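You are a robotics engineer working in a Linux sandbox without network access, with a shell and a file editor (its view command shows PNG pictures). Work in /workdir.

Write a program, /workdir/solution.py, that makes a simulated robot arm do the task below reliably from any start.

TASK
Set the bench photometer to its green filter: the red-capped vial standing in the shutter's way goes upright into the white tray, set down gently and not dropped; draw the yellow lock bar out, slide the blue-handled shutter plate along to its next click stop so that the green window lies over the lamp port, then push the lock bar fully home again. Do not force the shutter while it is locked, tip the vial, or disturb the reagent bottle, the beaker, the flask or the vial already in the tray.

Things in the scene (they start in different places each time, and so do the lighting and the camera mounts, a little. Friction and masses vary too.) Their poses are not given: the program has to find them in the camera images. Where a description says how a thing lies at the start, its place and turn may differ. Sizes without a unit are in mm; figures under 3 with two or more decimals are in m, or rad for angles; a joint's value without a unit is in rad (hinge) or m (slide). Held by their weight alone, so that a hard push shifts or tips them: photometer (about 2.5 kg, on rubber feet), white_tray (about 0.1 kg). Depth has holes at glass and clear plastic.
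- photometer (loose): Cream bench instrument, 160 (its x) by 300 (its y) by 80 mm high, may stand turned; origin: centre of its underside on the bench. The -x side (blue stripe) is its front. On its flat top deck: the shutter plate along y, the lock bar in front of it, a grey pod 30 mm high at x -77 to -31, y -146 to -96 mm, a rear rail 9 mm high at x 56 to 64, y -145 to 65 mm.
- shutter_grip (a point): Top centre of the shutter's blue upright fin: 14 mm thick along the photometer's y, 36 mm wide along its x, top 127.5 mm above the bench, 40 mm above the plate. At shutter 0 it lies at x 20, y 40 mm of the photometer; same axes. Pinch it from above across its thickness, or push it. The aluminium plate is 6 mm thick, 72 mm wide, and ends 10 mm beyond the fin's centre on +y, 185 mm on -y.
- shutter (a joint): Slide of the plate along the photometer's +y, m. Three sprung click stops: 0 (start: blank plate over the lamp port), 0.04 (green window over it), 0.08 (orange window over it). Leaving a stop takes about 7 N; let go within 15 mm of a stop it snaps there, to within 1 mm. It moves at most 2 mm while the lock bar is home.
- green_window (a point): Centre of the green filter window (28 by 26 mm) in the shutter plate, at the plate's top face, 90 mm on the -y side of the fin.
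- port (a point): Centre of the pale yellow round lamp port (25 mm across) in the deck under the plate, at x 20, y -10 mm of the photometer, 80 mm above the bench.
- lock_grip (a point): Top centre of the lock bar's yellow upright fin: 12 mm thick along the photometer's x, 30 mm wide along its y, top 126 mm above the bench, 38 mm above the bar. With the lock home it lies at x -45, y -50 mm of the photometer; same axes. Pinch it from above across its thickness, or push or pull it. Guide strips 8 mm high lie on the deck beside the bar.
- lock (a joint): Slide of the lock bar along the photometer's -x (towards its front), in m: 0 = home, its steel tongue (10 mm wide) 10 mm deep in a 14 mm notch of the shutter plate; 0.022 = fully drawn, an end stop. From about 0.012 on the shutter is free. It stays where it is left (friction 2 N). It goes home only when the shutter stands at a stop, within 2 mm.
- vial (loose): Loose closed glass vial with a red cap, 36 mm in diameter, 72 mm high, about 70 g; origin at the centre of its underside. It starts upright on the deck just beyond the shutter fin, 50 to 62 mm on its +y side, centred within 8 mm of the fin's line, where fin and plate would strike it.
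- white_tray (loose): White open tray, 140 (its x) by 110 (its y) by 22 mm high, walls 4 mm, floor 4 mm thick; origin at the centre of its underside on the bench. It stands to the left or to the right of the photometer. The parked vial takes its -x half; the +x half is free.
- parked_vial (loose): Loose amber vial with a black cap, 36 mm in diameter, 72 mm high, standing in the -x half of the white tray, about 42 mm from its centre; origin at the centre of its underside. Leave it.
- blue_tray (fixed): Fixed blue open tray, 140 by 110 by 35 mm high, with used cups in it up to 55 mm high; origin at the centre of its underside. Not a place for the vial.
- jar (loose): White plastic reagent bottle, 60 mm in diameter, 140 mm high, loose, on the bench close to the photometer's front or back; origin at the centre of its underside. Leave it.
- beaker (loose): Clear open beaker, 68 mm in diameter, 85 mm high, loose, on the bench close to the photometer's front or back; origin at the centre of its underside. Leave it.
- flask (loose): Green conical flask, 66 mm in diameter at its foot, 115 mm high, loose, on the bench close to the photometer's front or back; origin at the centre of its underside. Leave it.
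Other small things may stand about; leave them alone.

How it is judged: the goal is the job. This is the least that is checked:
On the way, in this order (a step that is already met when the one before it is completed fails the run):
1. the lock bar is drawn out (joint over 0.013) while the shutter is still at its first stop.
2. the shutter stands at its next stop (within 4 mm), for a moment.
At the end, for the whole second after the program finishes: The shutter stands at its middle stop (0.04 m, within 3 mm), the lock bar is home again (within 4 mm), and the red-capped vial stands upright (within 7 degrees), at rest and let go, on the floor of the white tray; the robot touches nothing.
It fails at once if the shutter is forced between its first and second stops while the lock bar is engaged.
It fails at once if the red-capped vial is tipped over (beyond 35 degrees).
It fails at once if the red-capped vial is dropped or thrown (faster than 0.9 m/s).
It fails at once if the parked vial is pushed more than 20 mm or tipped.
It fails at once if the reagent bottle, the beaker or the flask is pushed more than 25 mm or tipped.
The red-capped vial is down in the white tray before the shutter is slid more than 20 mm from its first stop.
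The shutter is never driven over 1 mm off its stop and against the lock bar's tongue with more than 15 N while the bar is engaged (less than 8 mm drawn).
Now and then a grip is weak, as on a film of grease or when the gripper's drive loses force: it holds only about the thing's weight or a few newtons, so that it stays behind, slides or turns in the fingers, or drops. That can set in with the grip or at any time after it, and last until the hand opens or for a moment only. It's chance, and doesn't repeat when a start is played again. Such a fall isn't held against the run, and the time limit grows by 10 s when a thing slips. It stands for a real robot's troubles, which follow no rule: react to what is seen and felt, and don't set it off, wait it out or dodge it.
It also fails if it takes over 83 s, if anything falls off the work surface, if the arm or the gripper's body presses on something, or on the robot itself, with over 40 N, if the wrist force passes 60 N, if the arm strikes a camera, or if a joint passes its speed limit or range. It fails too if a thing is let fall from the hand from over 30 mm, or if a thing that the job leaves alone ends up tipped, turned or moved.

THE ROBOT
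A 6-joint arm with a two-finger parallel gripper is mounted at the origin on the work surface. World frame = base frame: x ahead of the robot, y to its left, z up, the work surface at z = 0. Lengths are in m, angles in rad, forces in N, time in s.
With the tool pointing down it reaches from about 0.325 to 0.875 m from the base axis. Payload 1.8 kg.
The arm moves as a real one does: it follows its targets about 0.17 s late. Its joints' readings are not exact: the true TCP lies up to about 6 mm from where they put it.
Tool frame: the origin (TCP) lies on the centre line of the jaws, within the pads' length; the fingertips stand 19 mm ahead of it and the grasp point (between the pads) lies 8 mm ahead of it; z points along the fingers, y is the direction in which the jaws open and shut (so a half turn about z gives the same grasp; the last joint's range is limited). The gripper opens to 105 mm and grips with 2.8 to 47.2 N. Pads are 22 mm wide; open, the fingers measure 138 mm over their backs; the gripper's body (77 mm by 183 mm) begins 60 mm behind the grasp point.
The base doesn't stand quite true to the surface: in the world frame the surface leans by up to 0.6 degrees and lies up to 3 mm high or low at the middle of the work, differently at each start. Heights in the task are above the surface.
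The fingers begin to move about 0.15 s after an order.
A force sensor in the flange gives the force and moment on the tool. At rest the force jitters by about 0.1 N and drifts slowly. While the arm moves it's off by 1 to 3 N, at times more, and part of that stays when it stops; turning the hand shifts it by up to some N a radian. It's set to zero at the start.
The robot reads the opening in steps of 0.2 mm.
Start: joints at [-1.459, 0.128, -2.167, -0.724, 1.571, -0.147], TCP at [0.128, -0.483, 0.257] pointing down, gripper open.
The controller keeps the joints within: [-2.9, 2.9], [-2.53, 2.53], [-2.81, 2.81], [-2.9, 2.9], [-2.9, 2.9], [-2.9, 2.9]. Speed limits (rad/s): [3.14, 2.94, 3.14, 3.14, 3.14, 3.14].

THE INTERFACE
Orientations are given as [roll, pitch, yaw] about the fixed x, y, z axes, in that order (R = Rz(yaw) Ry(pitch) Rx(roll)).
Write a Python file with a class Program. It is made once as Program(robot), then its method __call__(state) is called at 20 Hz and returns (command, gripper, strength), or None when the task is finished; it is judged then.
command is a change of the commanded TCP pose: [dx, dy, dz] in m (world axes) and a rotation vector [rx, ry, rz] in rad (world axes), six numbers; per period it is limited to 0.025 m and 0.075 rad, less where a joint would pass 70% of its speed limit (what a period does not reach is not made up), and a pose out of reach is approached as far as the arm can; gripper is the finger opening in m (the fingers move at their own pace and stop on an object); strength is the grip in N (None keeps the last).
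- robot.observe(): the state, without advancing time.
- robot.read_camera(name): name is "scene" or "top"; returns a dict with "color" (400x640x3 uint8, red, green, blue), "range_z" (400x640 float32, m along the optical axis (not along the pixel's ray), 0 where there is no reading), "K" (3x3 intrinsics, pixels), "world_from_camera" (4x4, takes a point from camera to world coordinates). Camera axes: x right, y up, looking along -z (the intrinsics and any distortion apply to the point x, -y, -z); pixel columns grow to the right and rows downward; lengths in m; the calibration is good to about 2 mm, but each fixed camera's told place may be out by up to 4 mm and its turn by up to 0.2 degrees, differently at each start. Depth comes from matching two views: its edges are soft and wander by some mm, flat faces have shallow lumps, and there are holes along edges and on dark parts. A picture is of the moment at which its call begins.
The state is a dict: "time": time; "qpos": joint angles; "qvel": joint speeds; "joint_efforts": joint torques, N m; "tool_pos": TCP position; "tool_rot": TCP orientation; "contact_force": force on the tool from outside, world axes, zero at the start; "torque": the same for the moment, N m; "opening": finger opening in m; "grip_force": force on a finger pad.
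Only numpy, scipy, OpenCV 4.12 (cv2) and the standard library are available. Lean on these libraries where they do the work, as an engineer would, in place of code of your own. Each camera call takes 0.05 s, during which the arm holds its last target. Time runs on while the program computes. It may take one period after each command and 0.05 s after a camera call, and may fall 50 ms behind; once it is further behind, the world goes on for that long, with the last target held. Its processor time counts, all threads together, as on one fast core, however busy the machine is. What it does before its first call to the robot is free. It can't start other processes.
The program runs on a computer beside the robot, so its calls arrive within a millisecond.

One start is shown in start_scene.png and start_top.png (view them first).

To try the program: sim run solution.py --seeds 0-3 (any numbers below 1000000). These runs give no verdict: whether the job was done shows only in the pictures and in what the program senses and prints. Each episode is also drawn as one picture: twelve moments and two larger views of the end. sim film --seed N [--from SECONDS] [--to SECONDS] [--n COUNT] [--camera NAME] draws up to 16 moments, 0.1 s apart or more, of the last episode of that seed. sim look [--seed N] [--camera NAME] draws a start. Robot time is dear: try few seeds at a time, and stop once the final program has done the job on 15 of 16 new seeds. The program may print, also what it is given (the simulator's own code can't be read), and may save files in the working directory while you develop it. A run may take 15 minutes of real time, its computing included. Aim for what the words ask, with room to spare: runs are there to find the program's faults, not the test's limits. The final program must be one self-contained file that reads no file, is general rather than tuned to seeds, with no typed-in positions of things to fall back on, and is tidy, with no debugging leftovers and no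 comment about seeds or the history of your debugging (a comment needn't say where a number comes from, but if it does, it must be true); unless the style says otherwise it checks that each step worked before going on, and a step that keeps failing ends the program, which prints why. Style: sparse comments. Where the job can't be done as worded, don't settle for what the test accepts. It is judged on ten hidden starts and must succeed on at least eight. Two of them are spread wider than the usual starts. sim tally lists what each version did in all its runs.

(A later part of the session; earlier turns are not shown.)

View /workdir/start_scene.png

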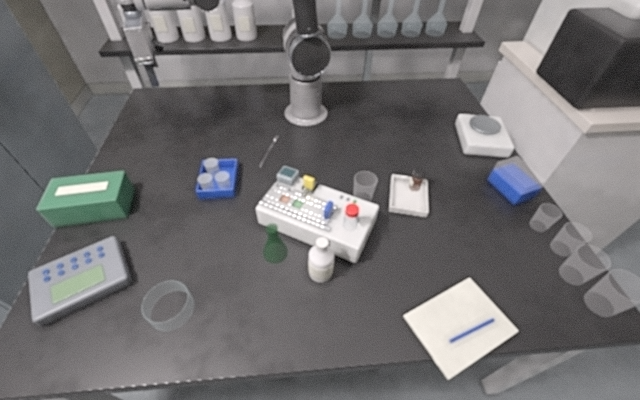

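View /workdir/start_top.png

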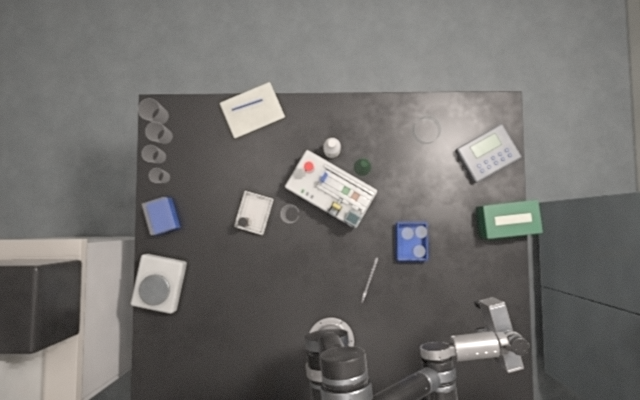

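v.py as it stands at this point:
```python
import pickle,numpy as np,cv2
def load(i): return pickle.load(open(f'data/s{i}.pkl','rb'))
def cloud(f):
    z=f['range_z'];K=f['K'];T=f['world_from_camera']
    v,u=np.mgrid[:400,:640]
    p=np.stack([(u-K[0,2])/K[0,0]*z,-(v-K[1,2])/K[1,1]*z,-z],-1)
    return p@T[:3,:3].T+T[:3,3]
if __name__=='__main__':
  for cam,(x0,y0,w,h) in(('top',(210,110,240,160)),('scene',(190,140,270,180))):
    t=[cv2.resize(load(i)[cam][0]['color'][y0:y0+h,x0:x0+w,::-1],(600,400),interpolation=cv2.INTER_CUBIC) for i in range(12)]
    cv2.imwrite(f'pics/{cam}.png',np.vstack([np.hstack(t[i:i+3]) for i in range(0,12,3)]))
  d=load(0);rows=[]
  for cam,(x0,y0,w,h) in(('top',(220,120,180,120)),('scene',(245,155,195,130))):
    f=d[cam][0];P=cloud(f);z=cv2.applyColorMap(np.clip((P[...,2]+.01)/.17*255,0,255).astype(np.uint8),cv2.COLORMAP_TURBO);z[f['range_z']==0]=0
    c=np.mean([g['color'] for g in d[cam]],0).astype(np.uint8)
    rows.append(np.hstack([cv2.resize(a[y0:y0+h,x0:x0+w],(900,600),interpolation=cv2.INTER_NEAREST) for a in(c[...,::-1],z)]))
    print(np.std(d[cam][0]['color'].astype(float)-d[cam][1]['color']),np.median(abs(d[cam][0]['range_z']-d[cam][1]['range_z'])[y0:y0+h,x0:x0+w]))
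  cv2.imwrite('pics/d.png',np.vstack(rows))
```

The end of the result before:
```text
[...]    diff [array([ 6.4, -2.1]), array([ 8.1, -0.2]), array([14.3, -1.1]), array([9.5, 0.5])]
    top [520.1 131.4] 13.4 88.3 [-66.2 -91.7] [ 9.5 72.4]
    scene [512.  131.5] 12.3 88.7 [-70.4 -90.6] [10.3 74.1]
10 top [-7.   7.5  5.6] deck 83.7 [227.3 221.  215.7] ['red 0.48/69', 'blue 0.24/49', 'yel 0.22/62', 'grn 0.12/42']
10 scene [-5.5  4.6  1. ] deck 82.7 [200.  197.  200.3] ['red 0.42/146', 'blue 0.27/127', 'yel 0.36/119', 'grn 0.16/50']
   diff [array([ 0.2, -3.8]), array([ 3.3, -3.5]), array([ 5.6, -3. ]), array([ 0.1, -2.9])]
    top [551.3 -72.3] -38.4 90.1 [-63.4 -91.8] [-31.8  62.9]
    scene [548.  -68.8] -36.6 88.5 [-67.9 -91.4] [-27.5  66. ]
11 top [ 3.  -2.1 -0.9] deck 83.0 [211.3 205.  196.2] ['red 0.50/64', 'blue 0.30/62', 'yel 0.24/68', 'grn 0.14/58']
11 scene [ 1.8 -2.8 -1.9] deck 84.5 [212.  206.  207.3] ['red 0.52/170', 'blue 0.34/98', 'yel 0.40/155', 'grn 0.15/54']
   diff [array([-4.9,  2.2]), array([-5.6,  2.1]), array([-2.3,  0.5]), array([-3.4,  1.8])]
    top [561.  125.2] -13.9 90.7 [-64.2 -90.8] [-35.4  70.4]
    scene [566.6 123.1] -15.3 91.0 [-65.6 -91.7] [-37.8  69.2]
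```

```bash
cd /workdir; cat > e1.py <<'E'
import numpy as np, pickle
from scipy.spatial.transform import Rotation as Rot
def down(a): return Rot.from_euler('xyz',[np.pi,0,a])
class Program:
    def __init__(s, robot): s.r=robot; s.g=None; s.log=[]; s.pics=[]; s.op=.105; s.N=20
    def __call__(s, st):
        s.st=st
        if s.g is None: s.p=st['tool_pos'].copy(); s.R=Rot.from_euler('xyz',st['tool_rot']); s.g=s.run()
        s.log.append(dict(st,cmd=s.p.copy()))
        try: return next(s.g)
        except StopIteration:
            pickle.dump((s.log,s.pics),open('/workdir/data/e1.pkl','wb')); return None
    def step(s,p,R):
        c=np.r_[p-s.p,(R*s.R.inv()).as_rotvec()]; s.p=np.array(p); s.R=R; return c,s.op,s.N
    def move(s,p,R,T):
        p0,R0=s.p.copy(),s.R; w=(R*R0.inv()).as_rotvec(); n=int(T*20)
        for i in range(1,n+1):
            u=i/n;u=u*u*(3-2*u); yield s.step(p0+(np.array(p)-p0)*u,Rot.from_rotvec(w*u)*R0)
    def wait(s,T):
        for i in range(int(T*20)): yield s.step(s.p,s.R)
    def pic(s): s.pics.append((s.st,{n:[s.r.read_camera(n) for _ in range(2)] for n in('scene','top')}))
    def probe(s,d,v,L,F):
        f0=s.st['contact_force'].copy()
        for i in range(int(L/v*20)):
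            yield s.step(s.p+d*v/20,s.R)
            if -(s.st['contact_force']-f0)@d>F: break
    def run(s):
        a=np.radians(-3);x=np.array([np.cos(a),np.sin(a),0]);y=np.array([-x[1],x[0],0]);z=np.array([0,0,1.])
        b=np.array([.658,.062,0]); v=b-.033*x+.054*y; lock=b-.065*x-.09*y
        R=down(a+np.pi/2)
        yield from s.move([.5,-.25,.27],down(0),2)
        yield from s.move(v+.2*z,R,2); yield from s.wait(.5); s.pic()
        s.op=0;yield from s.wait(1.5); s.pic()
        yield from s.move(v+.2*z,down(a),1.5); yield from s.wait(.5); s.pic()
        s.op=.07;yield from s.wait(1); s.pic(); s.op=0
        R=down(a)
        yield from s.move(lock+.2*z+.035*x,R,1.5)
        yield from s.move(lock+.125*z+.035*x,R,1); yield from s.wait(.5)
        yield from s.probe(-z,.01,.035,4); yield from s.wait(.5)
        yield from s.move(s.p+.015*z,R,.5); yield from s.wait(.5); s.pic()
        yield from s.probe(-x,.012,.055,6); yield from s.wait(.5); s.pic()
        yield from s.move(s.p+.01*x,R,.5)
        yield from s.move(s.p+.1*z,R,1);yield from s.wait(.5); s.pic()
E
sim run e1.py --seeds 5-5; cat > a1.py <<'E'
from v import *
np.set_printoptions(precision=1,suppress=True,linewidth=200)
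log,pics=pickle.load(open('data/e1.pkl','rb'))
for l in log[::1]:
    if l['time']>13.3 or int(l['time']*20+.5)%4==0: print('%.2f'%l['time'],l['cmd']*1e3,(l['tool_pos']-l['cmd'])*1e3,l['contact_force'],'%.1f %.1f'%(l['opening']*1e3,l['grip_force']))
t=[]
for st,d in pics[:6]:
    f=d['scene'][0];P=cloud(f);z=cv2.applyColorMap(np.clip((P[...,2]-.05)/.3*255,0,255).astype(np.uint8),cv2.COLORMAP_TURBO);z[f['range_z']==0]=0
    t.append(np.vstack([cv2.resize(a[90:290,270:420],None,fx=3,fy=3,interpolation=cv2.INTER_NEAREST) for a in(f['color'][...,::-1],z)]))
cv2.imwrite('pics/d.png',np.hstack(t[:5]))
E
python3 a1.py; ls pics
```

View /workdir/pics/d.png

```text
seed 5: ran (24.85 s)
  peaks (forces smoothed over 0.04 s; joint_speed as a share of its limit): {'wrist_N': 11.51, 'joint_speed': 0.48}
seed 5 drawn, picture: /workdir/pics/film_14_5.png
1 run
0.00 [ 127.9 -482.8  256.6] [0. 0. 0.] [0. 0. 0.] 105.3 0.0
0.20 [ 138.3 -476.3  257. ] [-10.2  -6.5  -0.4] [-0.4 -0.4  0.4] 105.1 0.0
0.40 [ 166.6 -458.6  258. ] [-23.4 -17.7   1.1] [-0.8 -0.7  0.6] 104.9 0.0
0.60 [ 208.3 -432.5  259.5] [-32.9 -23.3   1.3] [-1.  -0.5 -0.3] 104.9 0.0
0.80 [ 258.9 -400.9  261.3] [-39.7 -28.8   2. ] [-0.9  0.4 -0.6] 104.9 0.0
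1.00 [ 314.  -366.4  263.3] [-43.3 -30.7   1.7] [-2.5 -0.2  1.3] 104.9 0.0
1.20 [ 369.  -332.   265.3] [-45.2 -27.8   2. ] [-2.7 -0.4  0.5] 104.9 0.0
1.40 [ 419.6 -300.3  267.1] [-41.8 -25.7   2.7] [-1.3 -3.1 -0. ] 104.9 0.0
1.60 [ 461.3 -274.2  268.6] [-34.8 -21.1   2.7] [-1.5 -1.4 -0.9] 104.9 0.0
1.80 [ 489.6 -256.5  269.6] [-24.2 -14.    2.8] [-1.9 -3.4 -0.3] 104.9 0.0
2.00 [ 500. -250.  270.] [-9.3 -5.1  2.6] [-1.6 -2.9  0.5] 104.9 0.0
2.20 [ 503.6 -239.7  268. ] [-4.3 -9.6  2.7] [-2.5 -3.3 -0.1] 104.9 0.0
2.40 [ 513.3 -211.8  262.7] [ -7.1 -23.6   7.1] [-2.9 -5.  -0.2] 104.9 0.0
2.60 [ 527.6 -170.6  254.9] [ -9.5 -34.2  10. ] [-1.2 -4.3  0.6] 104.9 0.0
2.80 [ 545.  -120.6  245.4] [-11.7 -41.5  11.6] [-1.3 -4.5  0. ] 104.9 0.0
3.00 [563.9 -66.2 235. ] [-13.7 -44.7  11.3] [-0.7 -6.8  0.6] 104.9 0.0
3.20 [582.9 -11.8 224.6] [-17.5 -43.7   7. ] [ 0.2 -6.4  1.5] 104.9 0.0
3.40 [600.3  38.2 215.1] [-16.2 -40.5   6.5] [-0.8 -6.  -0.2] 104.9 0.0
3.60 [614.6  79.4 207.3] [-14.  -33.4   4.8] [-0.6 -5.  -0.4] 104.9 0.0
3.80 [624.3 107.4 202. ] [ -9.9 -22.7   3.1] [ 1.1 -6.4 -0.4] 104.9 0.0
4.00 [627.9 117.7 200. ] [-3.9 -8.2  1.4] [ 1.9 -5.5 -0.4] 104.9 0.0
4.20 [627.9 117.7 200. ] [-0.5 -1.   0.8] [ 0.9 -6.2 -0. ] 104.9 0.0
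4.40 [627.9 117.7 200. ] [ 0.1 -0.8  1.4] [ 1.4 -6.2  0.2] 104.9 0.0
4.80 [627.9 117.7 200. ] [ 0.1 -0.8  0.8] [ 1.  -6.1 -0.5] 104.9 0.0
5.00 [627.9 117.7 200. ] [ 0.1 -0.8  0.5] [ 1.1 -6.1  0.2] 84.2 0.0
5.20 [627.9 117.7 200. ] [ 0.1 -0.8  0.5] [ 0.7 -6.  -0. ] 46.4 0.0
5.40 [627.9 117.7 200. ] [-0.1  0.2  0.5] [ 1.1 -6.3 -0.7] 8.2 0.0
5.60 [627.9 117.7 200. ] [-0.1  0.3  0.5] [ 1.4 -6.3 -0.3] 0.4 0.0
5.80 [627.9 117.7 200. ] [-0.1  0.3  0.5] [ 1.6 -6.2 -0.2] 0.4 0.0
6.00 [627.9 117.7 200. ] [-0.1  0.3  0.5] [ 1.2 -6.5 -0.1] 0.4 0.0
6.20 [627.9 117.7 200. ] [-0.1  0.3  0.5] [ 1.1 -6.4 -0.4] 0.4 0.0
6.60 [627.9 117.7 200. ] [-0.1  0.3  0.5] [ 1.2 -6.1 -0.5] 0.4 0.0
6.80 [627.9 117.7 200. ] [-0.1  0.3  0.5] [ 0.3 -6.4 -0.2] 0.4 0.0
7.00 [627.9 117.7 200. ] [-0.1  0.3  0.5] [ 0.6 -5.8 -0.2] 0.4 0.0
7.20 [627.9 117.7 200. ] [-0.1  0.3  0.5] [-1.4 -4.9  0.4] 0.4 0.0
7.40 [627.9 117.7 200. ] [-0.1  0.3  0.5] [-1.  -6.2  0.6] 0.4 0.0
7.60 [627.9 117.7 200. ] [-0.1  0.2  0.5] [-1.7 -4.5 -0.5] 0.4 0.0
7.80 [627.9 117.7 200. ] [-0.1  0.3  0.5] [-2.  -3.4  0.5] 0.4 0.0
8.00 [627.9 117.7 200. ] [-0.1  0.2  0.5] [-1.5 -2.9 -0.3] 0.4 0.0
8.20 [627.9 117.7 200. ] [-0.1 -0.1  0.5] [-2.3 -3.   0.1] 0.4 0.0
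8.40 [627.9 117.7 200. ] [-0.1 -0.2  0.5] [-1.8 -3.  -0. ] 0.4 0.0
8.80 [627.9 117.7 200. ] [-0.1 -0.3  0.5] [-1.7 -3.1  0. ] 4.6 0.0
9.00 [627.9 117.7 200. ] [-0.1 -0.3  0.5] [-1.7 -3.1 -0.1] 40.0 0.0
9.20 [627.9 117.7 200. ] [ 0.3 -0.3  0.9] [-1.7 -3.2  0.1] 68.5 0.0
9.40 [627.9 117.7 200. ] [ 0.4 -0.2  1. ] [-1.7 -3.1  0.1] 69.9 0.0
9.60 [627.9 117.7 200. ] [ 0.4 -0.2  1. ] [-1.5 -3.4  0.4] 69.9 0.0
10.00 [627.7 110.7 200. ] [0.7 6.8 1.1] [-2.  -3.   0.3] 65.9 0.0
10.20 [627.1  92.4 200. ] [-0.  17.8 -1.5] [-1.9 -2.3 -0.4] 30.6 0.0
10.40 [626.3  67.  200. ] [ 0.6 20.6 -0.3] [-2.5 -2.7 -0.1] 1.4 0.0
10.60 [625.4  38.5 200. ] [ 0.9 21.7  1. ] [-2.3 -2.6 -0. ] 0.4 0.0
10.80 [624.5  11.  200. ] [ 0.9 20.6  0.9] [-1.4 -2.7 -0.1] 0.4 0.0
11.00 [623.8 -11.3 200. ] [ 0.7 16.5  0.9] [-1.8 -2.9  0.1] 0.4 0.0
11.20 [623.4 -24.5 200. ] [0.4 9.3 0.9] [-1.6 -2.9 -0. ] 0.4 0.0
11.40 [623.3 -26.3 197.9] [0.1 0.9 3. ] [-1.9 -2.6 -0.6] 0.4 0.0
11.60 [623.3 -26.3 183.8] [ 0.9 -0.5 17.3] [-2.5 -2.3  0.7] 0.4 0.0
11.80 [623.3 -26.3 162.5] [ 0.6 -0.4 20.5] [-2.7 -3.6  0.3] 0.4 0.0
12.00 [623.3 -26.3 141.2] [-0.  -0.3 17. ] [-1.6 -3.4 -0. ] 0.4 0.0
12.20 [623.3 -26.3 127.1] [-0.2 -0.3 10.9] [-1.4 -3.2  0.6] 0.4 0.0
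12.40 [623.3 -26.3 125. ] [-0.3 -0.3  1.8] [-1.6 -3.3  0.3] 0.4 0.0
12.60 [623.3 -26.3 125. ] [ 0.2 -0.4  1.3] [-1.8 -3.1  0.1] 0.4 0.0
12.80 [623.3 -26.3 125. ] [ 0.2 -1.   1.4] [-1.8 -3.2  0.3] 0.4 0.0
13.00 [623.3 -26.3 123. ] [ 0.4 -1.4  3.3] [-2.  -3.1  0.3] 0.4 0.0
13.20 [623.3 -26.3 121. ] [-0.2 -1.3  2.2] [-1.8 -2.8 -0.7] 0.4 0.0
13.35 [623.3 -26.3 119.5] [-0.2 -1.3  2.2] [-1.7 -2.9 -0. ] 0.4 0.0
13.40 [623.3 -26.3 119. ] [-0.1 -1.3  2.3] [-1.9 -3.   0. ] 0.4 0.0
13.45 [623.3 -26.3 118.5] [-0.1 -1.3  2.4] [-1.8 -3.1  0.1] 0.4 0.0
13.50 [623.3 -26.3 118. ] [-0.  -1.3  2.4] [-1.9 -3.2  0.1] 0.4 0.0
13.55 [623.3 -26.3 117.5] [-0.1 -1.3  2.4] [-2.1 -3.   0.1] 0.4 0.0
13.60 [623.3 -26.3 117. ] [-0.  -1.3  2.4] [-2.1 -2.9  0.2] 0.4 0.0
13.65 [623.3 -26.3 116.5] [-0.  -1.3  2.5] [-1.8 -3.2  0. ] 0.4 0.0
13.70 [623.3 -26.3 116. ] [ 0.  -1.3  2.5] [-1.8 -2.9 -0.3] 0.4 0.0
13.75 [623.3 -26.3 115.5] [-0.  -1.3  2.4] [-1.6 -3.3  0.1] 0.4 0.0
13.80 [623.3 -26.3 115. ] [-0.  -1.4  2.4] [-1.9 -3.   0.1] 0.4 0.0
13.85 [623.3 -26.3 114.5] [-0.  -1.3  2.4] [-2.  -3.   0.1] 0.4 0.0
13.90 [623.3 -26.3 114. ] [-0.  -1.4  2.4] [-1.7 -2.9  0. ] 0.4 0.0
13.95 [623.3 -26.3 113.5] [ 0.  -1.3  2.4] [-1.7 -3.3  0.3] 0.4 0.0
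14.00 [623.3 -26.3 113. ] [ 0.  -1.4  2.5] [-1.8 -3.2  0.8] 0.4 0.0
14.05 [623.3 -26.3 112.5] [ 0.  -1.4  2.5] [-1.6 -3.3  0.1] 0.4 0.0
14.10 [623.3 -26.3 112. ] [ 0.  -1.4  2.4] [-2.3 -3.1  0.3] 0.4 0.0
14.15 [623.3 -26.3 111.5] [ 0.  -1.2  2.4] [-2.  -3.4  0.4] 0.4 0.0
14.20 [623.3 -26.3 111. ] [ 0.  -1.2  2.4] [-1.8 -3.1  0. ] 0.4 0.0
14.25 [623.3 -26.3 110.5] [ 0.  -1.2  2.4] [-1.6 -3.3  0.1] 0.4 0.0
14.30 [623.3 -26.3 110. ] [ 0.  -1.2  2.5] [-1.7 -3.2  0.1] 0.4 0.0
14.35 [623.3 -26.3 109.5] [ 0.  -1.2  2.5] [-1.8 -2.9 -0.3] 0.4 0.0
14.40 [623.3 -26.3 109. ] [ 0.  -1.2  2.4] [-1.6 -3.1  0.5] 0.4 0.0
14.45 [623.3 -26.3 108.5] [ 0.  -1.2  2.4] [-2.2 -3.1  0. ] 0.4 0.0
14.50 [623.3 -26.3 108. ] [ 0.  -1.2  2.5] [-2.  -3.1  0.1] 0.4 0.0
14.55 [623.3 -26.3 107.5] [ 0.  -1.2  2.4] [-2.1 -3.1  0.5] 0.4 0.0
14.60 [623.3 -26.3 107. ] [ 0.  -1.2  2.5] [-2.2 -2.9 -0.1] 0.4 0.0
14.65 [623.3 -26.3 106.5] [ 0.  -1.2  2.5] [-1.5 -3.   0.3] 0.4 0.0
14.70 [623.3 -26.3 106. ] [ 0.  -1.2  2.4] [-2.  -3.2 -0.2] 0.4 0.0
14.75 [623.3 -26.3 105.5] [ 0.  -1.2  2.4] [-2.1 -3.1  0.2] 0.4 0.0
14.80 [623.3 -26.3 105. ] [ 0.  -1.2  2.5] [-2.1 -3.4  0.3] 0.4 0.0
14.85 [623.3 -26.3 104.5] [ 0.  -1.2  2.4] [-2.1 -3.   0.4] 0.4 0.0
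14.90 [623.3 -26.3 104. ] [ 0.  -1.2  2.5] [-2.  -3.3  0.1] 0.4 0.0
14.95 [623.3 -26.3 103.5] [ 0.  -1.2  2.4] [-1.9 -3.3  0.2] 0.4 0.0
15.00 [623.3 -26.3 103. ] [ 0.  -1.2  2.4] [-2.  -3.3  0.6] 0.4 0.0
15.05 [623.3 -26.3 102.5] [ 0.  -1.2  2.5] [-2.2 -3.1  0.5] 0.4 0.0
15.10 [623.3 -26.3 102. ] [ 0.  -1.2  2.5] [-2.3 -2.7  0.2] 0.4 0.0
15.15 [623.3 -26.3 101.5] [ 0.  -1.2  2.5] [-2.  -3.   0.2] 0.4 0.0
15.20 [623.3 -26.3 101. ] [ 0.  -1.2  2.5] [-2.4 -2.9  0.2] 0.4 0.0
15.25 [623.3 -26.3 100.5] [ 0.  -1.2  2.5] [-2.8 -3.1  0.4] 0.4 0.0
15.30 [623.3 -26.3 100. ] [ 0.  -1.2  2.4] [-2.4 -3.4  0.2] 0.4 0.0
15.35 [623.3 -26.3  99.5] [ 0.1 -1.2  2.5] [-2.9 -3.   2.6] 0.4 1.6
15.40 [623.3 -26.3  99. ] [ 0.4 -1.3  3. ] [-3.1 -2.9  5.3] 0.4 2.7
15.45 [623.3 -26.3  99. ] [ 0.7 -1.3  2.9] [-3.7 -2.7  7.7] 0.4 3.9
15.50 [623.3 -26.3  99. ] [ 0.9 -1.3  2.9] [-4.7 -2.8  9.9] 0.4 4.8
15.55 [623.3 -26.3  99. ] [ 1.1 -1.4  2.9] [-4.9 -2.3 10.9] 0.4 5.4
15.60 [623.3 -26.3  99. ] [ 1.2 -1.4  2.9] [-5.1 -1.9 10.7] 0.4 5.6
15.65 [623.3 -26.3  99. ] [ 1.2 -1.4  2.9] [-5.1 -2.3 11. ] 0.4 5.5
15.70 [623.3 -26.3  99. ] [ 1.2 -1.4  2.8] [-5.2 -2.6 10.7] 0.4 5.5
15.75 [623.3 -26.3  99. ] [ 1.2 -1.4  2.9] [-5.5 -2.4 10.9] 0.4 5.5
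15.80 [623.3 -26.3  99. ] [ 1.2 -1.4  2.9] [-5.2 -2.3 10.9] 0.4 5.5
15.85 [623.3 -26.3  99. ] [ 1.2 -1.4  2.9] [-5.3 -2.5 11.1] 0.4 5.5
15.90 [623.3 -26.3  99. ] [ 1.2 -1.4  2.9] [-5.2 -2.6 10.6] 0.4 5.4
15.95 [623.3 -26.3  99.4] [ 1.2 -1.4  2.4] [-5.2 -2.3 10.8] 0.4 5.5
16.00 [623.3 -26.3 100.6] [ 1.2 -1.4  1.3] [-5.3 -2.5 11. ] 0.4 5.5
16.05 [623.3 -26.3 102.2] [ 1.2 -1.4 -0.4] [-5.1 -2.3 10.7] 0.4 5.5
16.10 [623.3 -26.3 104.3] [ 1.2 -1.4 -2.4] [-5.2 -2.5 11.1] 0.4 5.5
16.15 [623.3 -26.3 106.5] [ 1.2 -1.4 -4.7] [-5.3 -2.6 11. ] 0.4 5.5
16.20 [623.3 -26.3 108.7] [ 1.2 -1.4 -6.8] [-4.3 -2.2  8.4] 0.4 4.3
16.25 [623.3 -26.3 110.8] [ 0.7 -1.3 -8.8] [-1.6 -3.5  3.2] 0.4 1.8
16.30 [623.3 -26.3 112.4] [ -0.3  -1.2 -10.1] [-1.5 -3.2 -0.2] 0.4 0.0
16.35 [623.3 -26.3 113.6] [ -1.   -1.  -10.1] [-2.  -3.4 -0.1] 0.4 0.0
16.40 [623.3 -26.3 114. ] [-1.2 -1.  -8.2] [-1.8 -3.6 -0.4] 0.4 0.0
16.45 [623.3 -26.3 114. ] [-1.1 -0.8 -5.5] [-1.3 -3.1  0. ] 0.4 0.0
16.50 [623.3 -26.3 114. ] [-1.  -0.4 -3.1] [-1.5 -3.1  0.2] 0.4 0.0
16.55 [623.3 -26.3 114. ] [-0.9 -0.1 -1.4] [-2.  -3.3 -0.1] 0.4 0.0
16.60 [623.3 -26.3 114. ] [-0.9  0.1 -0.6] [-1.5 -3.  -0.1] 0.4 0.0
16.65 [623.3 -26.3 114. ] [-1.   0.1 -0.4] [-1.8 -2.7  0.1] 0.4 0.0
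16.70 [623.3 -26.3 114. ] [-1.1  0.1 -0.5] [-2.  -3.  -0.1] 0.4 0.0
16.75 [623.3 -26.3 114. ] [-1.2  0.1 -0.6] [-2.2 -3.  -0. ] 0.4 0.0
16.80 [623.3 -26.3 114. ] [-1.3  0.2 -0.6] [-2.  -3.2  0.1] 0.4 0.0
16.85 [623.3 -26.3 114. ] [-1.3  0.1 -0.7] [-1.9 -3.2 -0.2] 0.4 0.0
16.90 [623.3 -26.3 114. ] [-1.4  0.2 -0.8] [-2.1 -3.2  0.2] 0.4 0.0
17.15 [622.7 -26.3 114. ] [-0.9  0.1 -0.8] [-1.5 -3.4 -0. ] 0.4 0.0
17.20 [622.1 -26.2 114. ] [-0.2  0.1 -0.5] [-2.  -3.2  0. ] 0.4 0.0
17.25 [621.5 -26.2 114. ] [0.5 0.  0. ] [-1.7 -3.1  0.5] 0.4 0.0
17.30 [620.9 -26.2 114. ] [ 1.3 -0.   0.6] [-1.8 -3.1  0.2] 0.4 0.0
17.35 [620.3 -26.1 114. ] [ 2.  -0.1  1.1] [-2.1 -3.  -0.2] 0.4 0.0
17.40 [619.7 -26.1 114. ] [ 2.7 -0.1  1.6] [-2.4 -3.   0.1] 0.4 0.0
17.45 [619.1 -26.1 114. ] [ 3.5 -0.2  2.1] [-2.1 -3.2 -0.4] 0.4 0.0
17.50 [618.5 -26.1 114. ] [ 4.2 -0.2  2.6] [-2.  -3.  -0.2] 0.4 0.0
17.55 [617.9 -26.  114. ] [ 4.4 -0.2  2.7] [-2.  -3.3  0.2] 0.4 0.0
17.60 [617.3 -26.  114. ] [ 4.1 -0.1  2.4] [-1.9 -3.2 -0.2] 0.4 0.0
17.65 [616.7 -26.  114. ] [3.6 0.1 2. ] [-2.5 -3.2 -0.4] 0.4 0.0
17.70 [616.1 -25.9 114. ] [3.1 0.2 1.7] [-2.1 -3.4 -0.8] 0.4 0.0
17.75 [615.5 -25.9 114. ] [2.8 0.3 1.4] [-1.4 -3.  -1. ] 0.4 0.0
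17.80 [614.9 -25.9 114. ] [2.6 0.4 1.3] [-1.8 -3.4 -0.4] 0.4 0.0
17.85 [614.3 -25.8 114. ] [2.5 0.5 1.2] [-1.9 -3.5 -0.1] 0.4 0.0
17.90 [613.7 -25.8 114. ] [2.4 0.6 1.1] [-1.7 -3.5 -0.6] 0.4 0.0
17.95 [613.1 -25.8 114. ] [2.3 0.7 1.1] [-1.3 -3.4 -0.1] 0.4 0.0
18.00 [612.5 -25.7 114. ] [2.2 0.7 1. ] [-1.6 -3.2 -0.4] 0.4 0.0
18.05 [611.9 -25.7 114. ] [2.2 0.8 1. ] [-1.2 -2.8  0.3] 0.4 0.0
18.10 [611.3 -25.7 114. ] [2.1 0.9 1. ] [-1.6 -3.1 -0.1] 0.4 0.0
18.15 [610.7 -25.6 114. ] [2.1 1.  1. ] [-2.  -3.6  0.1] 0.4 0.0
18.20 [610.1 -25.6 114. ] [2.1 1.  0.9] [-1.9 -3.6  0.4] 0.4 0.0
18.25 [609.5 -25.6 114. ] [2.1 1.1 0.9] [-1.7 -3.4 -0.4] 0.4 0.0
18.30 [609.  -25.6 114. ] [2.  1.2 0.9] [-2.  -3.2 -0. ] 0.4 0.0
18.35 [608.4 -25.5 114. ] [2.1 1.2 0.9] [-1.6 -2.8  0.3] 0.4 0.0
18.40 [607.8 -25.5 114. ] [2.  1.3 0.9] [-1.9 -3.1  0.2] 0.4 0.0
18.45 [607.2 -25.5 114. ] [2.  1.2 0.9] [-1.8 -3.1  0.1] 0.4 0.0
18.50 [606.6 -25.4 114. ] [2.  0.8 0.9] [-1.5 -3.4  0.1] 0.4 0.0
18.55 [606.  -25.4 114. ] [2.  0.3 0.9] [-1.4 -2.9 -0.3] 0.4 0.0
18.60 [605.4 -25.4 114. ] [ 2.  -0.1  0.9] [-1.3 -3.   0.1] 0.4 0.0
18.65 [604.8 -25.3 114. ] [ 2.  -0.3  0.9] [-1.8 -3.3  0.2] 0.4 0.0
18.70 [604.2 -25.3 114. ] [ 1.9 -0.6  0.9] [-1.7 -2.7  0.1] 0.4 0.0
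18.75 [603.6 -25.3 114. ] [ 1.9 -0.6  0.9] [-1.6 -3.2 -0.4] 0.4 0.0
18.80 [603.  -25.2 114. ] [ 2.  -0.7  0.9] [ 0.1 -3.1 -1.1] 0.4 1.0
18.85 [602.4 -25.2 114. ] [ 2.  -0.7  1. ] [ 0.3 -2.9 -1.6] 0.4 1.0
18.90 [601.8 -25.2 114. ] [ 2.1 -0.7  1. ] [ 0.4 -3.  -1.3] 0.4 1.0
18.95 [601.2 -25.1 114. ] [ 2.1 -0.7  0.9] [ 0.3 -2.8 -1.2] 0.4 1.0
19.00 [600.6 -25.1 114. ] [ 2.1 -0.7  1. ] [ 0.3 -3.2 -1.2] 0.4 1.0
19.05 [600.  -25.1 114. ] [ 2.  -0.7  1. ] [ 0.2 -3.2 -1.4] 0.4 1.0
19.10 [599.4 -25.1 114. ] [ 2.  -0.7  1. ] [ 0.3 -3.3 -1.2] 0.4 1.0
19.15 [598.8 -25.  114. ] [ 2.  -0.7  1. ] [ 0.1 -3.1 -1.2] 0.4 1.0
19.20 [598.2 -25.  114. ] [ 2.  -0.7  1. ] [ 0.2 -3.2 -0.8] 0.4 1.0
19.25 [597.6 -25.  114. ] [ 2.  -0.7  1. ] [ 0.2 -3.3 -0.9] 0.4 1.0
19.30 [597.  -24.9 114. ] [ 2.  -0.8  1. ] [ 0.4 -3.3 -0.9] 0.4 1.0
19.35 [596.4 -24.9 114. ] [ 2.  -0.8  1. ] [ 0.9 -3.2 -0.9] 0.4 1.0
19.40 [595.8 -24.9 114. ] [ 2.  -0.8  1. ] [ 0.3 -3.5 -0.6] 0.4 1.0
19.45 [595.2 -24.8 114. ] [ 2.  -0.8  1. ] [ 0.5 -3.4 -0.4] 0.4 1.0
19.50 [594.6 -24.8 114. ] [ 2.  -0.8  1. ] [ 0.5 -3.9 -1. ] 0.4 1.0
19.55 [594.  -24.8 114. ] [ 2.  -0.8  1. ] [ 0.9 -4.1 -0.6] 0.4 1.0
19.60 [593.4 -24.7 114. ] [ 2.  -0.8  1. ] [ 0.7 -3.9 -0.6] 0.4 1.0
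19.65 [592.8 -24.7 114. ] [ 2.  -0.8  1. ] [ 0.6 -3.7 -0.6] 0.4 1.0
19.70 [592.2 -24.7 114. ] [ 2.  -0.8  1. ] [ 0.6 -3.9 -0.5] 0.4 1.0
19.75 [591.6 -24.6 114. ] [ 2.  -0.8  1. ] [ 1.  -4.1  0. ] 0.4 1.0
19.80 [591.  -24.6 114. ] [ 2.  -0.8  1. ] [ 1.1 -3.8  0.3] 0.4 1.0
19.85 [590.4 -24.6 114. ] [ 2.  -0.8  1. ] [ 0.5 -4.1 -0.3] 0.4 1.0
19.90 [589.8 -24.5 114. ] [ 2.  -0.8  1. ] [ 0.4 -4.3 -0.3] 0.4 1.0
19.95 [589.2 -24.5 114. ] [ 2.  -0.8  1. ] [ 0.6 -4.8 -0.2] 0.4 1.0
20.00 [588.6 -24.5 114. ] [ 2.  -0.8  1. ] [ 0.7 -4.4  0.2] 0.4 1.0
20.05 [588.  -24.5 114. ] [ 2.  -0.8  1. ] [ 0.  -4.5  0.2] 0.4 1.0
20.10 [587.4 -24.4 114. ] [ 2.  -0.8  1. ] [ 0.1 -4.5  0.2] 0.4 1.0
20.15 [586.8 -24.4 114. ] [ 2.  -0.8  1. ] [ 0.2 -4.7  0.3] 0.4 1.0
20.20 [586.2 -24.4 114. ] [ 2.  -0.8  1. ] [ 0.1 -4.6  0.6] 0.4 1.0
20.25 [585.6 -24.3 114. ] [ 2.  -0.8  1. ] [ 0.3 -4.8  0.6] 0.4 1.0
20.30 [585.  -24.3 114. ] [ 2.  -0.8  1. ] [ 0.  -4.9  0.6] 0.4 1.0
20.35 [584.4 -24.3 114. ] [ 2.  -0.8  1. ] [ 0.3 -5.1  0.5] 0.4 1.0
20.40 [583.8 -24.2 114. ] [ 2.  -0.8  1. ] [ 0.6 -4.9  0.7] 0.4 1.0
20.45 [583.2 -24.2 114. ] [ 2.  -0.8  1. ] [ 0.3 -4.7  0.8] 0.4 1.0
20.50 [582.6 -24.2 114. ] [ 2.  -0.8  1. ] [ 0.5 -4.8  0.7] 0.4 1.0
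20.55 [582.  -24.1 114. ] [ 2.  -0.8  1. ] [ 0.3 -4.8  0.9] 0.4 1.0
20.60 [581.4 -24.1 114. ] [ 2.  -0.8  1. ] [ 0.5 -4.6  0.8] 0.4 1.0
20.65 [580.8 -24.1 114. ] [ 2.1 -0.7  1.1] [ 4.2 -5.5 -1.6] 0.4 2.8
20.70 [580.8 -24.1 114. ] [ 1.6 -0.7  1.1] [ 5.2 -4.2 -3.3] 0.4 3.3
20.75 [580.8 -24.1 114. ] [ 1.2 -0.6  1.1] [ 5.7 -4.2 -3.2] 0.4 3.7
20.80 [580.8 -24.1 114. ] [ 0.9 -0.6  1.1] [ 5.6 -3.8 -3.1] 0.4 3.7
20.85 [580.8 -24.1 114. ] [ 0.7 -0.5  1.1] [ 6.  -3.9 -2.9] 0.4 3.8
20.90 [580.8 -24.1 114. ] [ 0.6 -0.5  1.1] [ 5.8 -3.9 -3.3] 0.4 3.8
20.95 [580.8 -24.1 114. ] [ 0.6 -0.5  1.2] [ 6.  -3.9 -3. ] 0.4 3.8
21.00 [580.8 -24.1 114. ] [ 0.5 -0.5  1.1] [ 5.9 -3.8 -3. ] 0.4 3.8
21.05 [580.8 -24.1 114. ] [ 0.5 -0.5  1.1] [ 5.8 -3.9 -2.7] 0.4 3.8
21.10 [580.8 -24.1 114. ] [ 0.5 -0.5  1.1] [ 5.8 -3.9 -2.7] 0.4 3.8
21.15 [580.8 -24.1 114. ] [ 0.5 -0.5  1.1] [ 5.9 -4.  -2.7] 0.4 3.8
21.40 [581.1 -24.1 114. ] [ 0.2 -0.5  1.1] [ 6.  -3.8 -3. ] 0.4 3.8
21.45 [581.8 -24.1 114. ] [-0.5 -0.4  1.1] [ 6.2 -4.1 -3.1] 0.4 3.8
21.50 [582.9 -24.2 114. ] [-1.7 -0.4  1.1] [ 6.  -3.8 -2.8] 0.4 3.8
21.55 [584.3 -24.3 114. ] [-3.  -0.3  1.1] [ 6.3 -4.2 -2.5] 0.4 3.8
21.60 [585.8 -24.3 114. ] [-4.5 -0.2  1.1] [ 5.7 -3.9 -2.6] 0.4 3.8
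21.65 [587.3 -24.4 114. ] [-6.  -0.2  1.1] [ 5.9 -3.7 -3. ] 0.4 3.8
21.70 [588.6 -24.5 114. ] [-7.  -0.2  1.4] [-0.8 -3.4 -1.7] 0.4 0.6
21.75 [589.7 -24.5 114. ] [-6.8 -0.3  2.2] [-2.1 -3.4  0.2] 0.4 0.0
21.80 [590.5 -24.6 114. ] [-5.7 -0.6  3.3] [-1.5 -2.7  0.4] 0.4 0.0
21.85 [590.8 -24.6 114. ] [-3.8 -0.9  4.2] [-1.5 -2.8  0.2] 0.4 0.0
21.90 [590.8 -24.6 114.7] [-2.2 -1.2  3.5] [-1.8 -2.9  0.3] 0.4 0.0
21.95 [590.8 -24.6 116.8] [-1.3 -1.4  0.8] [-1.7 -3.5 -0.1] 0.4 0.0
22.00 [590.8 -24.6 120.1] [-1.1 -1.4 -3.2] [-1.8 -3.5 -0.1] 0.4 0.0
22.05 [590.8 -24.6 124.4] [-1.1 -1.4 -7.9] [-1.3 -3.1  0.7] 0.4 0.0
22.10 [590.8 -24.6 129.6] [ -1.6  -1.3 -13.7] [-1.3 -3.1 -0.3] 0.4 0.0
22.15 [590.8 -24.6 135.6] [ -2.3  -1.2 -19.4] [-1.8 -2.6 -0.2] 0.4 0.0
22.20 [590.8 -24.6 142.2] [ -2.6  -1.2 -23.1] [-1.2 -3.1 -1. ] 0.4 0.0
22.25 [590.8 -24.6 149.2] [ -2.2  -1.2 -24.7] [-1.6 -2.9 -0.1] 0.4 0.0
22.30 [590.8 -24.6 156.5] [ -1.5  -1.3 -24.9] [-1.5 -2.4 -0.4] 0.4 0.0
22.35 [590.8 -24.6 164. ] [ -0.9  -1.4 -24.7] [-1.7 -2.6  0.3] 0.4 0.0
22.40 [590.8 -24.6 171.5] [ -0.6  -1.5 -24.7] [-2.1 -2.5  0.5] 0.4 0.0
22.45 [590.8 -24.6 178.8] [ -0.5  -1.5 -24.5] [-2.4 -2.8 -0.4] 0.4 0.0
22.50 [590.8 -24.6 185.8] [ -0.4  -1.5 -24.1] [-2.4 -3.7 -0.1] 0.4 0.0
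22.55 [590.8 -24.6 192.4] [ -0.3  -1.5 -23.3] [-2.  -4.2 -0.3] 0.4 0.0
22.60 [590.8 -24.6 198.4] [ -0.3  -1.6 -22. ] [-1.8 -3.3  0.5] 0.4 0.0
22.65 [590.8 -24.6 203.6] [ -0.2  -1.6 -20.2] [-1.6 -2.9  0.4] 0.4 0.0
22.70 [590.8 -24.6 207.9] [ -0.1  -1.6 -17.8] [-1.9 -2.5  0.2] 0.4 0.0
22.75 [590.8 -24.6 211.2] [ -0.1  -1.6 -14.9] [-1.4 -3.1  0.1] 0.4 0.0
22.80 [590.8 -24.6 213.3] [  0.   -1.6 -11.6] [-1.9 -3.1  0.1] 0.4 0.0
22.85 [590.8 -24.6 214. ] [ 0.  -1.6 -7.7] [-2.2 -3.1  0.1] 0.4 0.0
22.90 [590.8 -24.6 214. ] [ 0.1 -1.6 -4.1] [-2.3 -3.   0.3] 0.4 0.0
22.95 [590.8 -24.6 214. ] [ 0.2 -1.6 -1.7] [-2.1 -2.7  0.1] 0.4 0.0
23.00 [590.8 -24.6 214. ] [ 0.1 -1.6 -0.4] [-1.8 -3.  -0.3] 0.4 0.0
23.05 [590.8 -24.6 214. ] [-0.  -1.6 -0.1] [-2. -3.  0.] 0.4 0.0
23.10 [590.8 -24.6 214. ] [-0.2 -1.6 -0.2] [-1.7 -3.1 -0.6] 0.4 0.0
23.15 [590.8 -24.6 214. ] [-0.2 -1.4 -0.2] [-2.  -3.1 -0.4] 0.4 0.0
23.20 [590.8 -24.6 214. ] [-0.3 -1.4 -0.3] [-2.1 -3.2 -0.4] 0.4 0.0
23.25 [590.8 -24.6 214. ] [-0.2 -1.4 -0.2] [-1.7 -3.4  0.1] 0.4 0.0
23.30 [590.8 -24.6 214. ] [-0.2 -1.4 -0.2] [-2.  -3.2 -0.2] 0.4 0.0
23.35 [590.8 -24.6 214. ] [-0.2 -1.4 -0.2] [-2.2 -3.4 -0.4] 0.4 0.0
d.png
film_14_5.png
scene.png
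top.png
```

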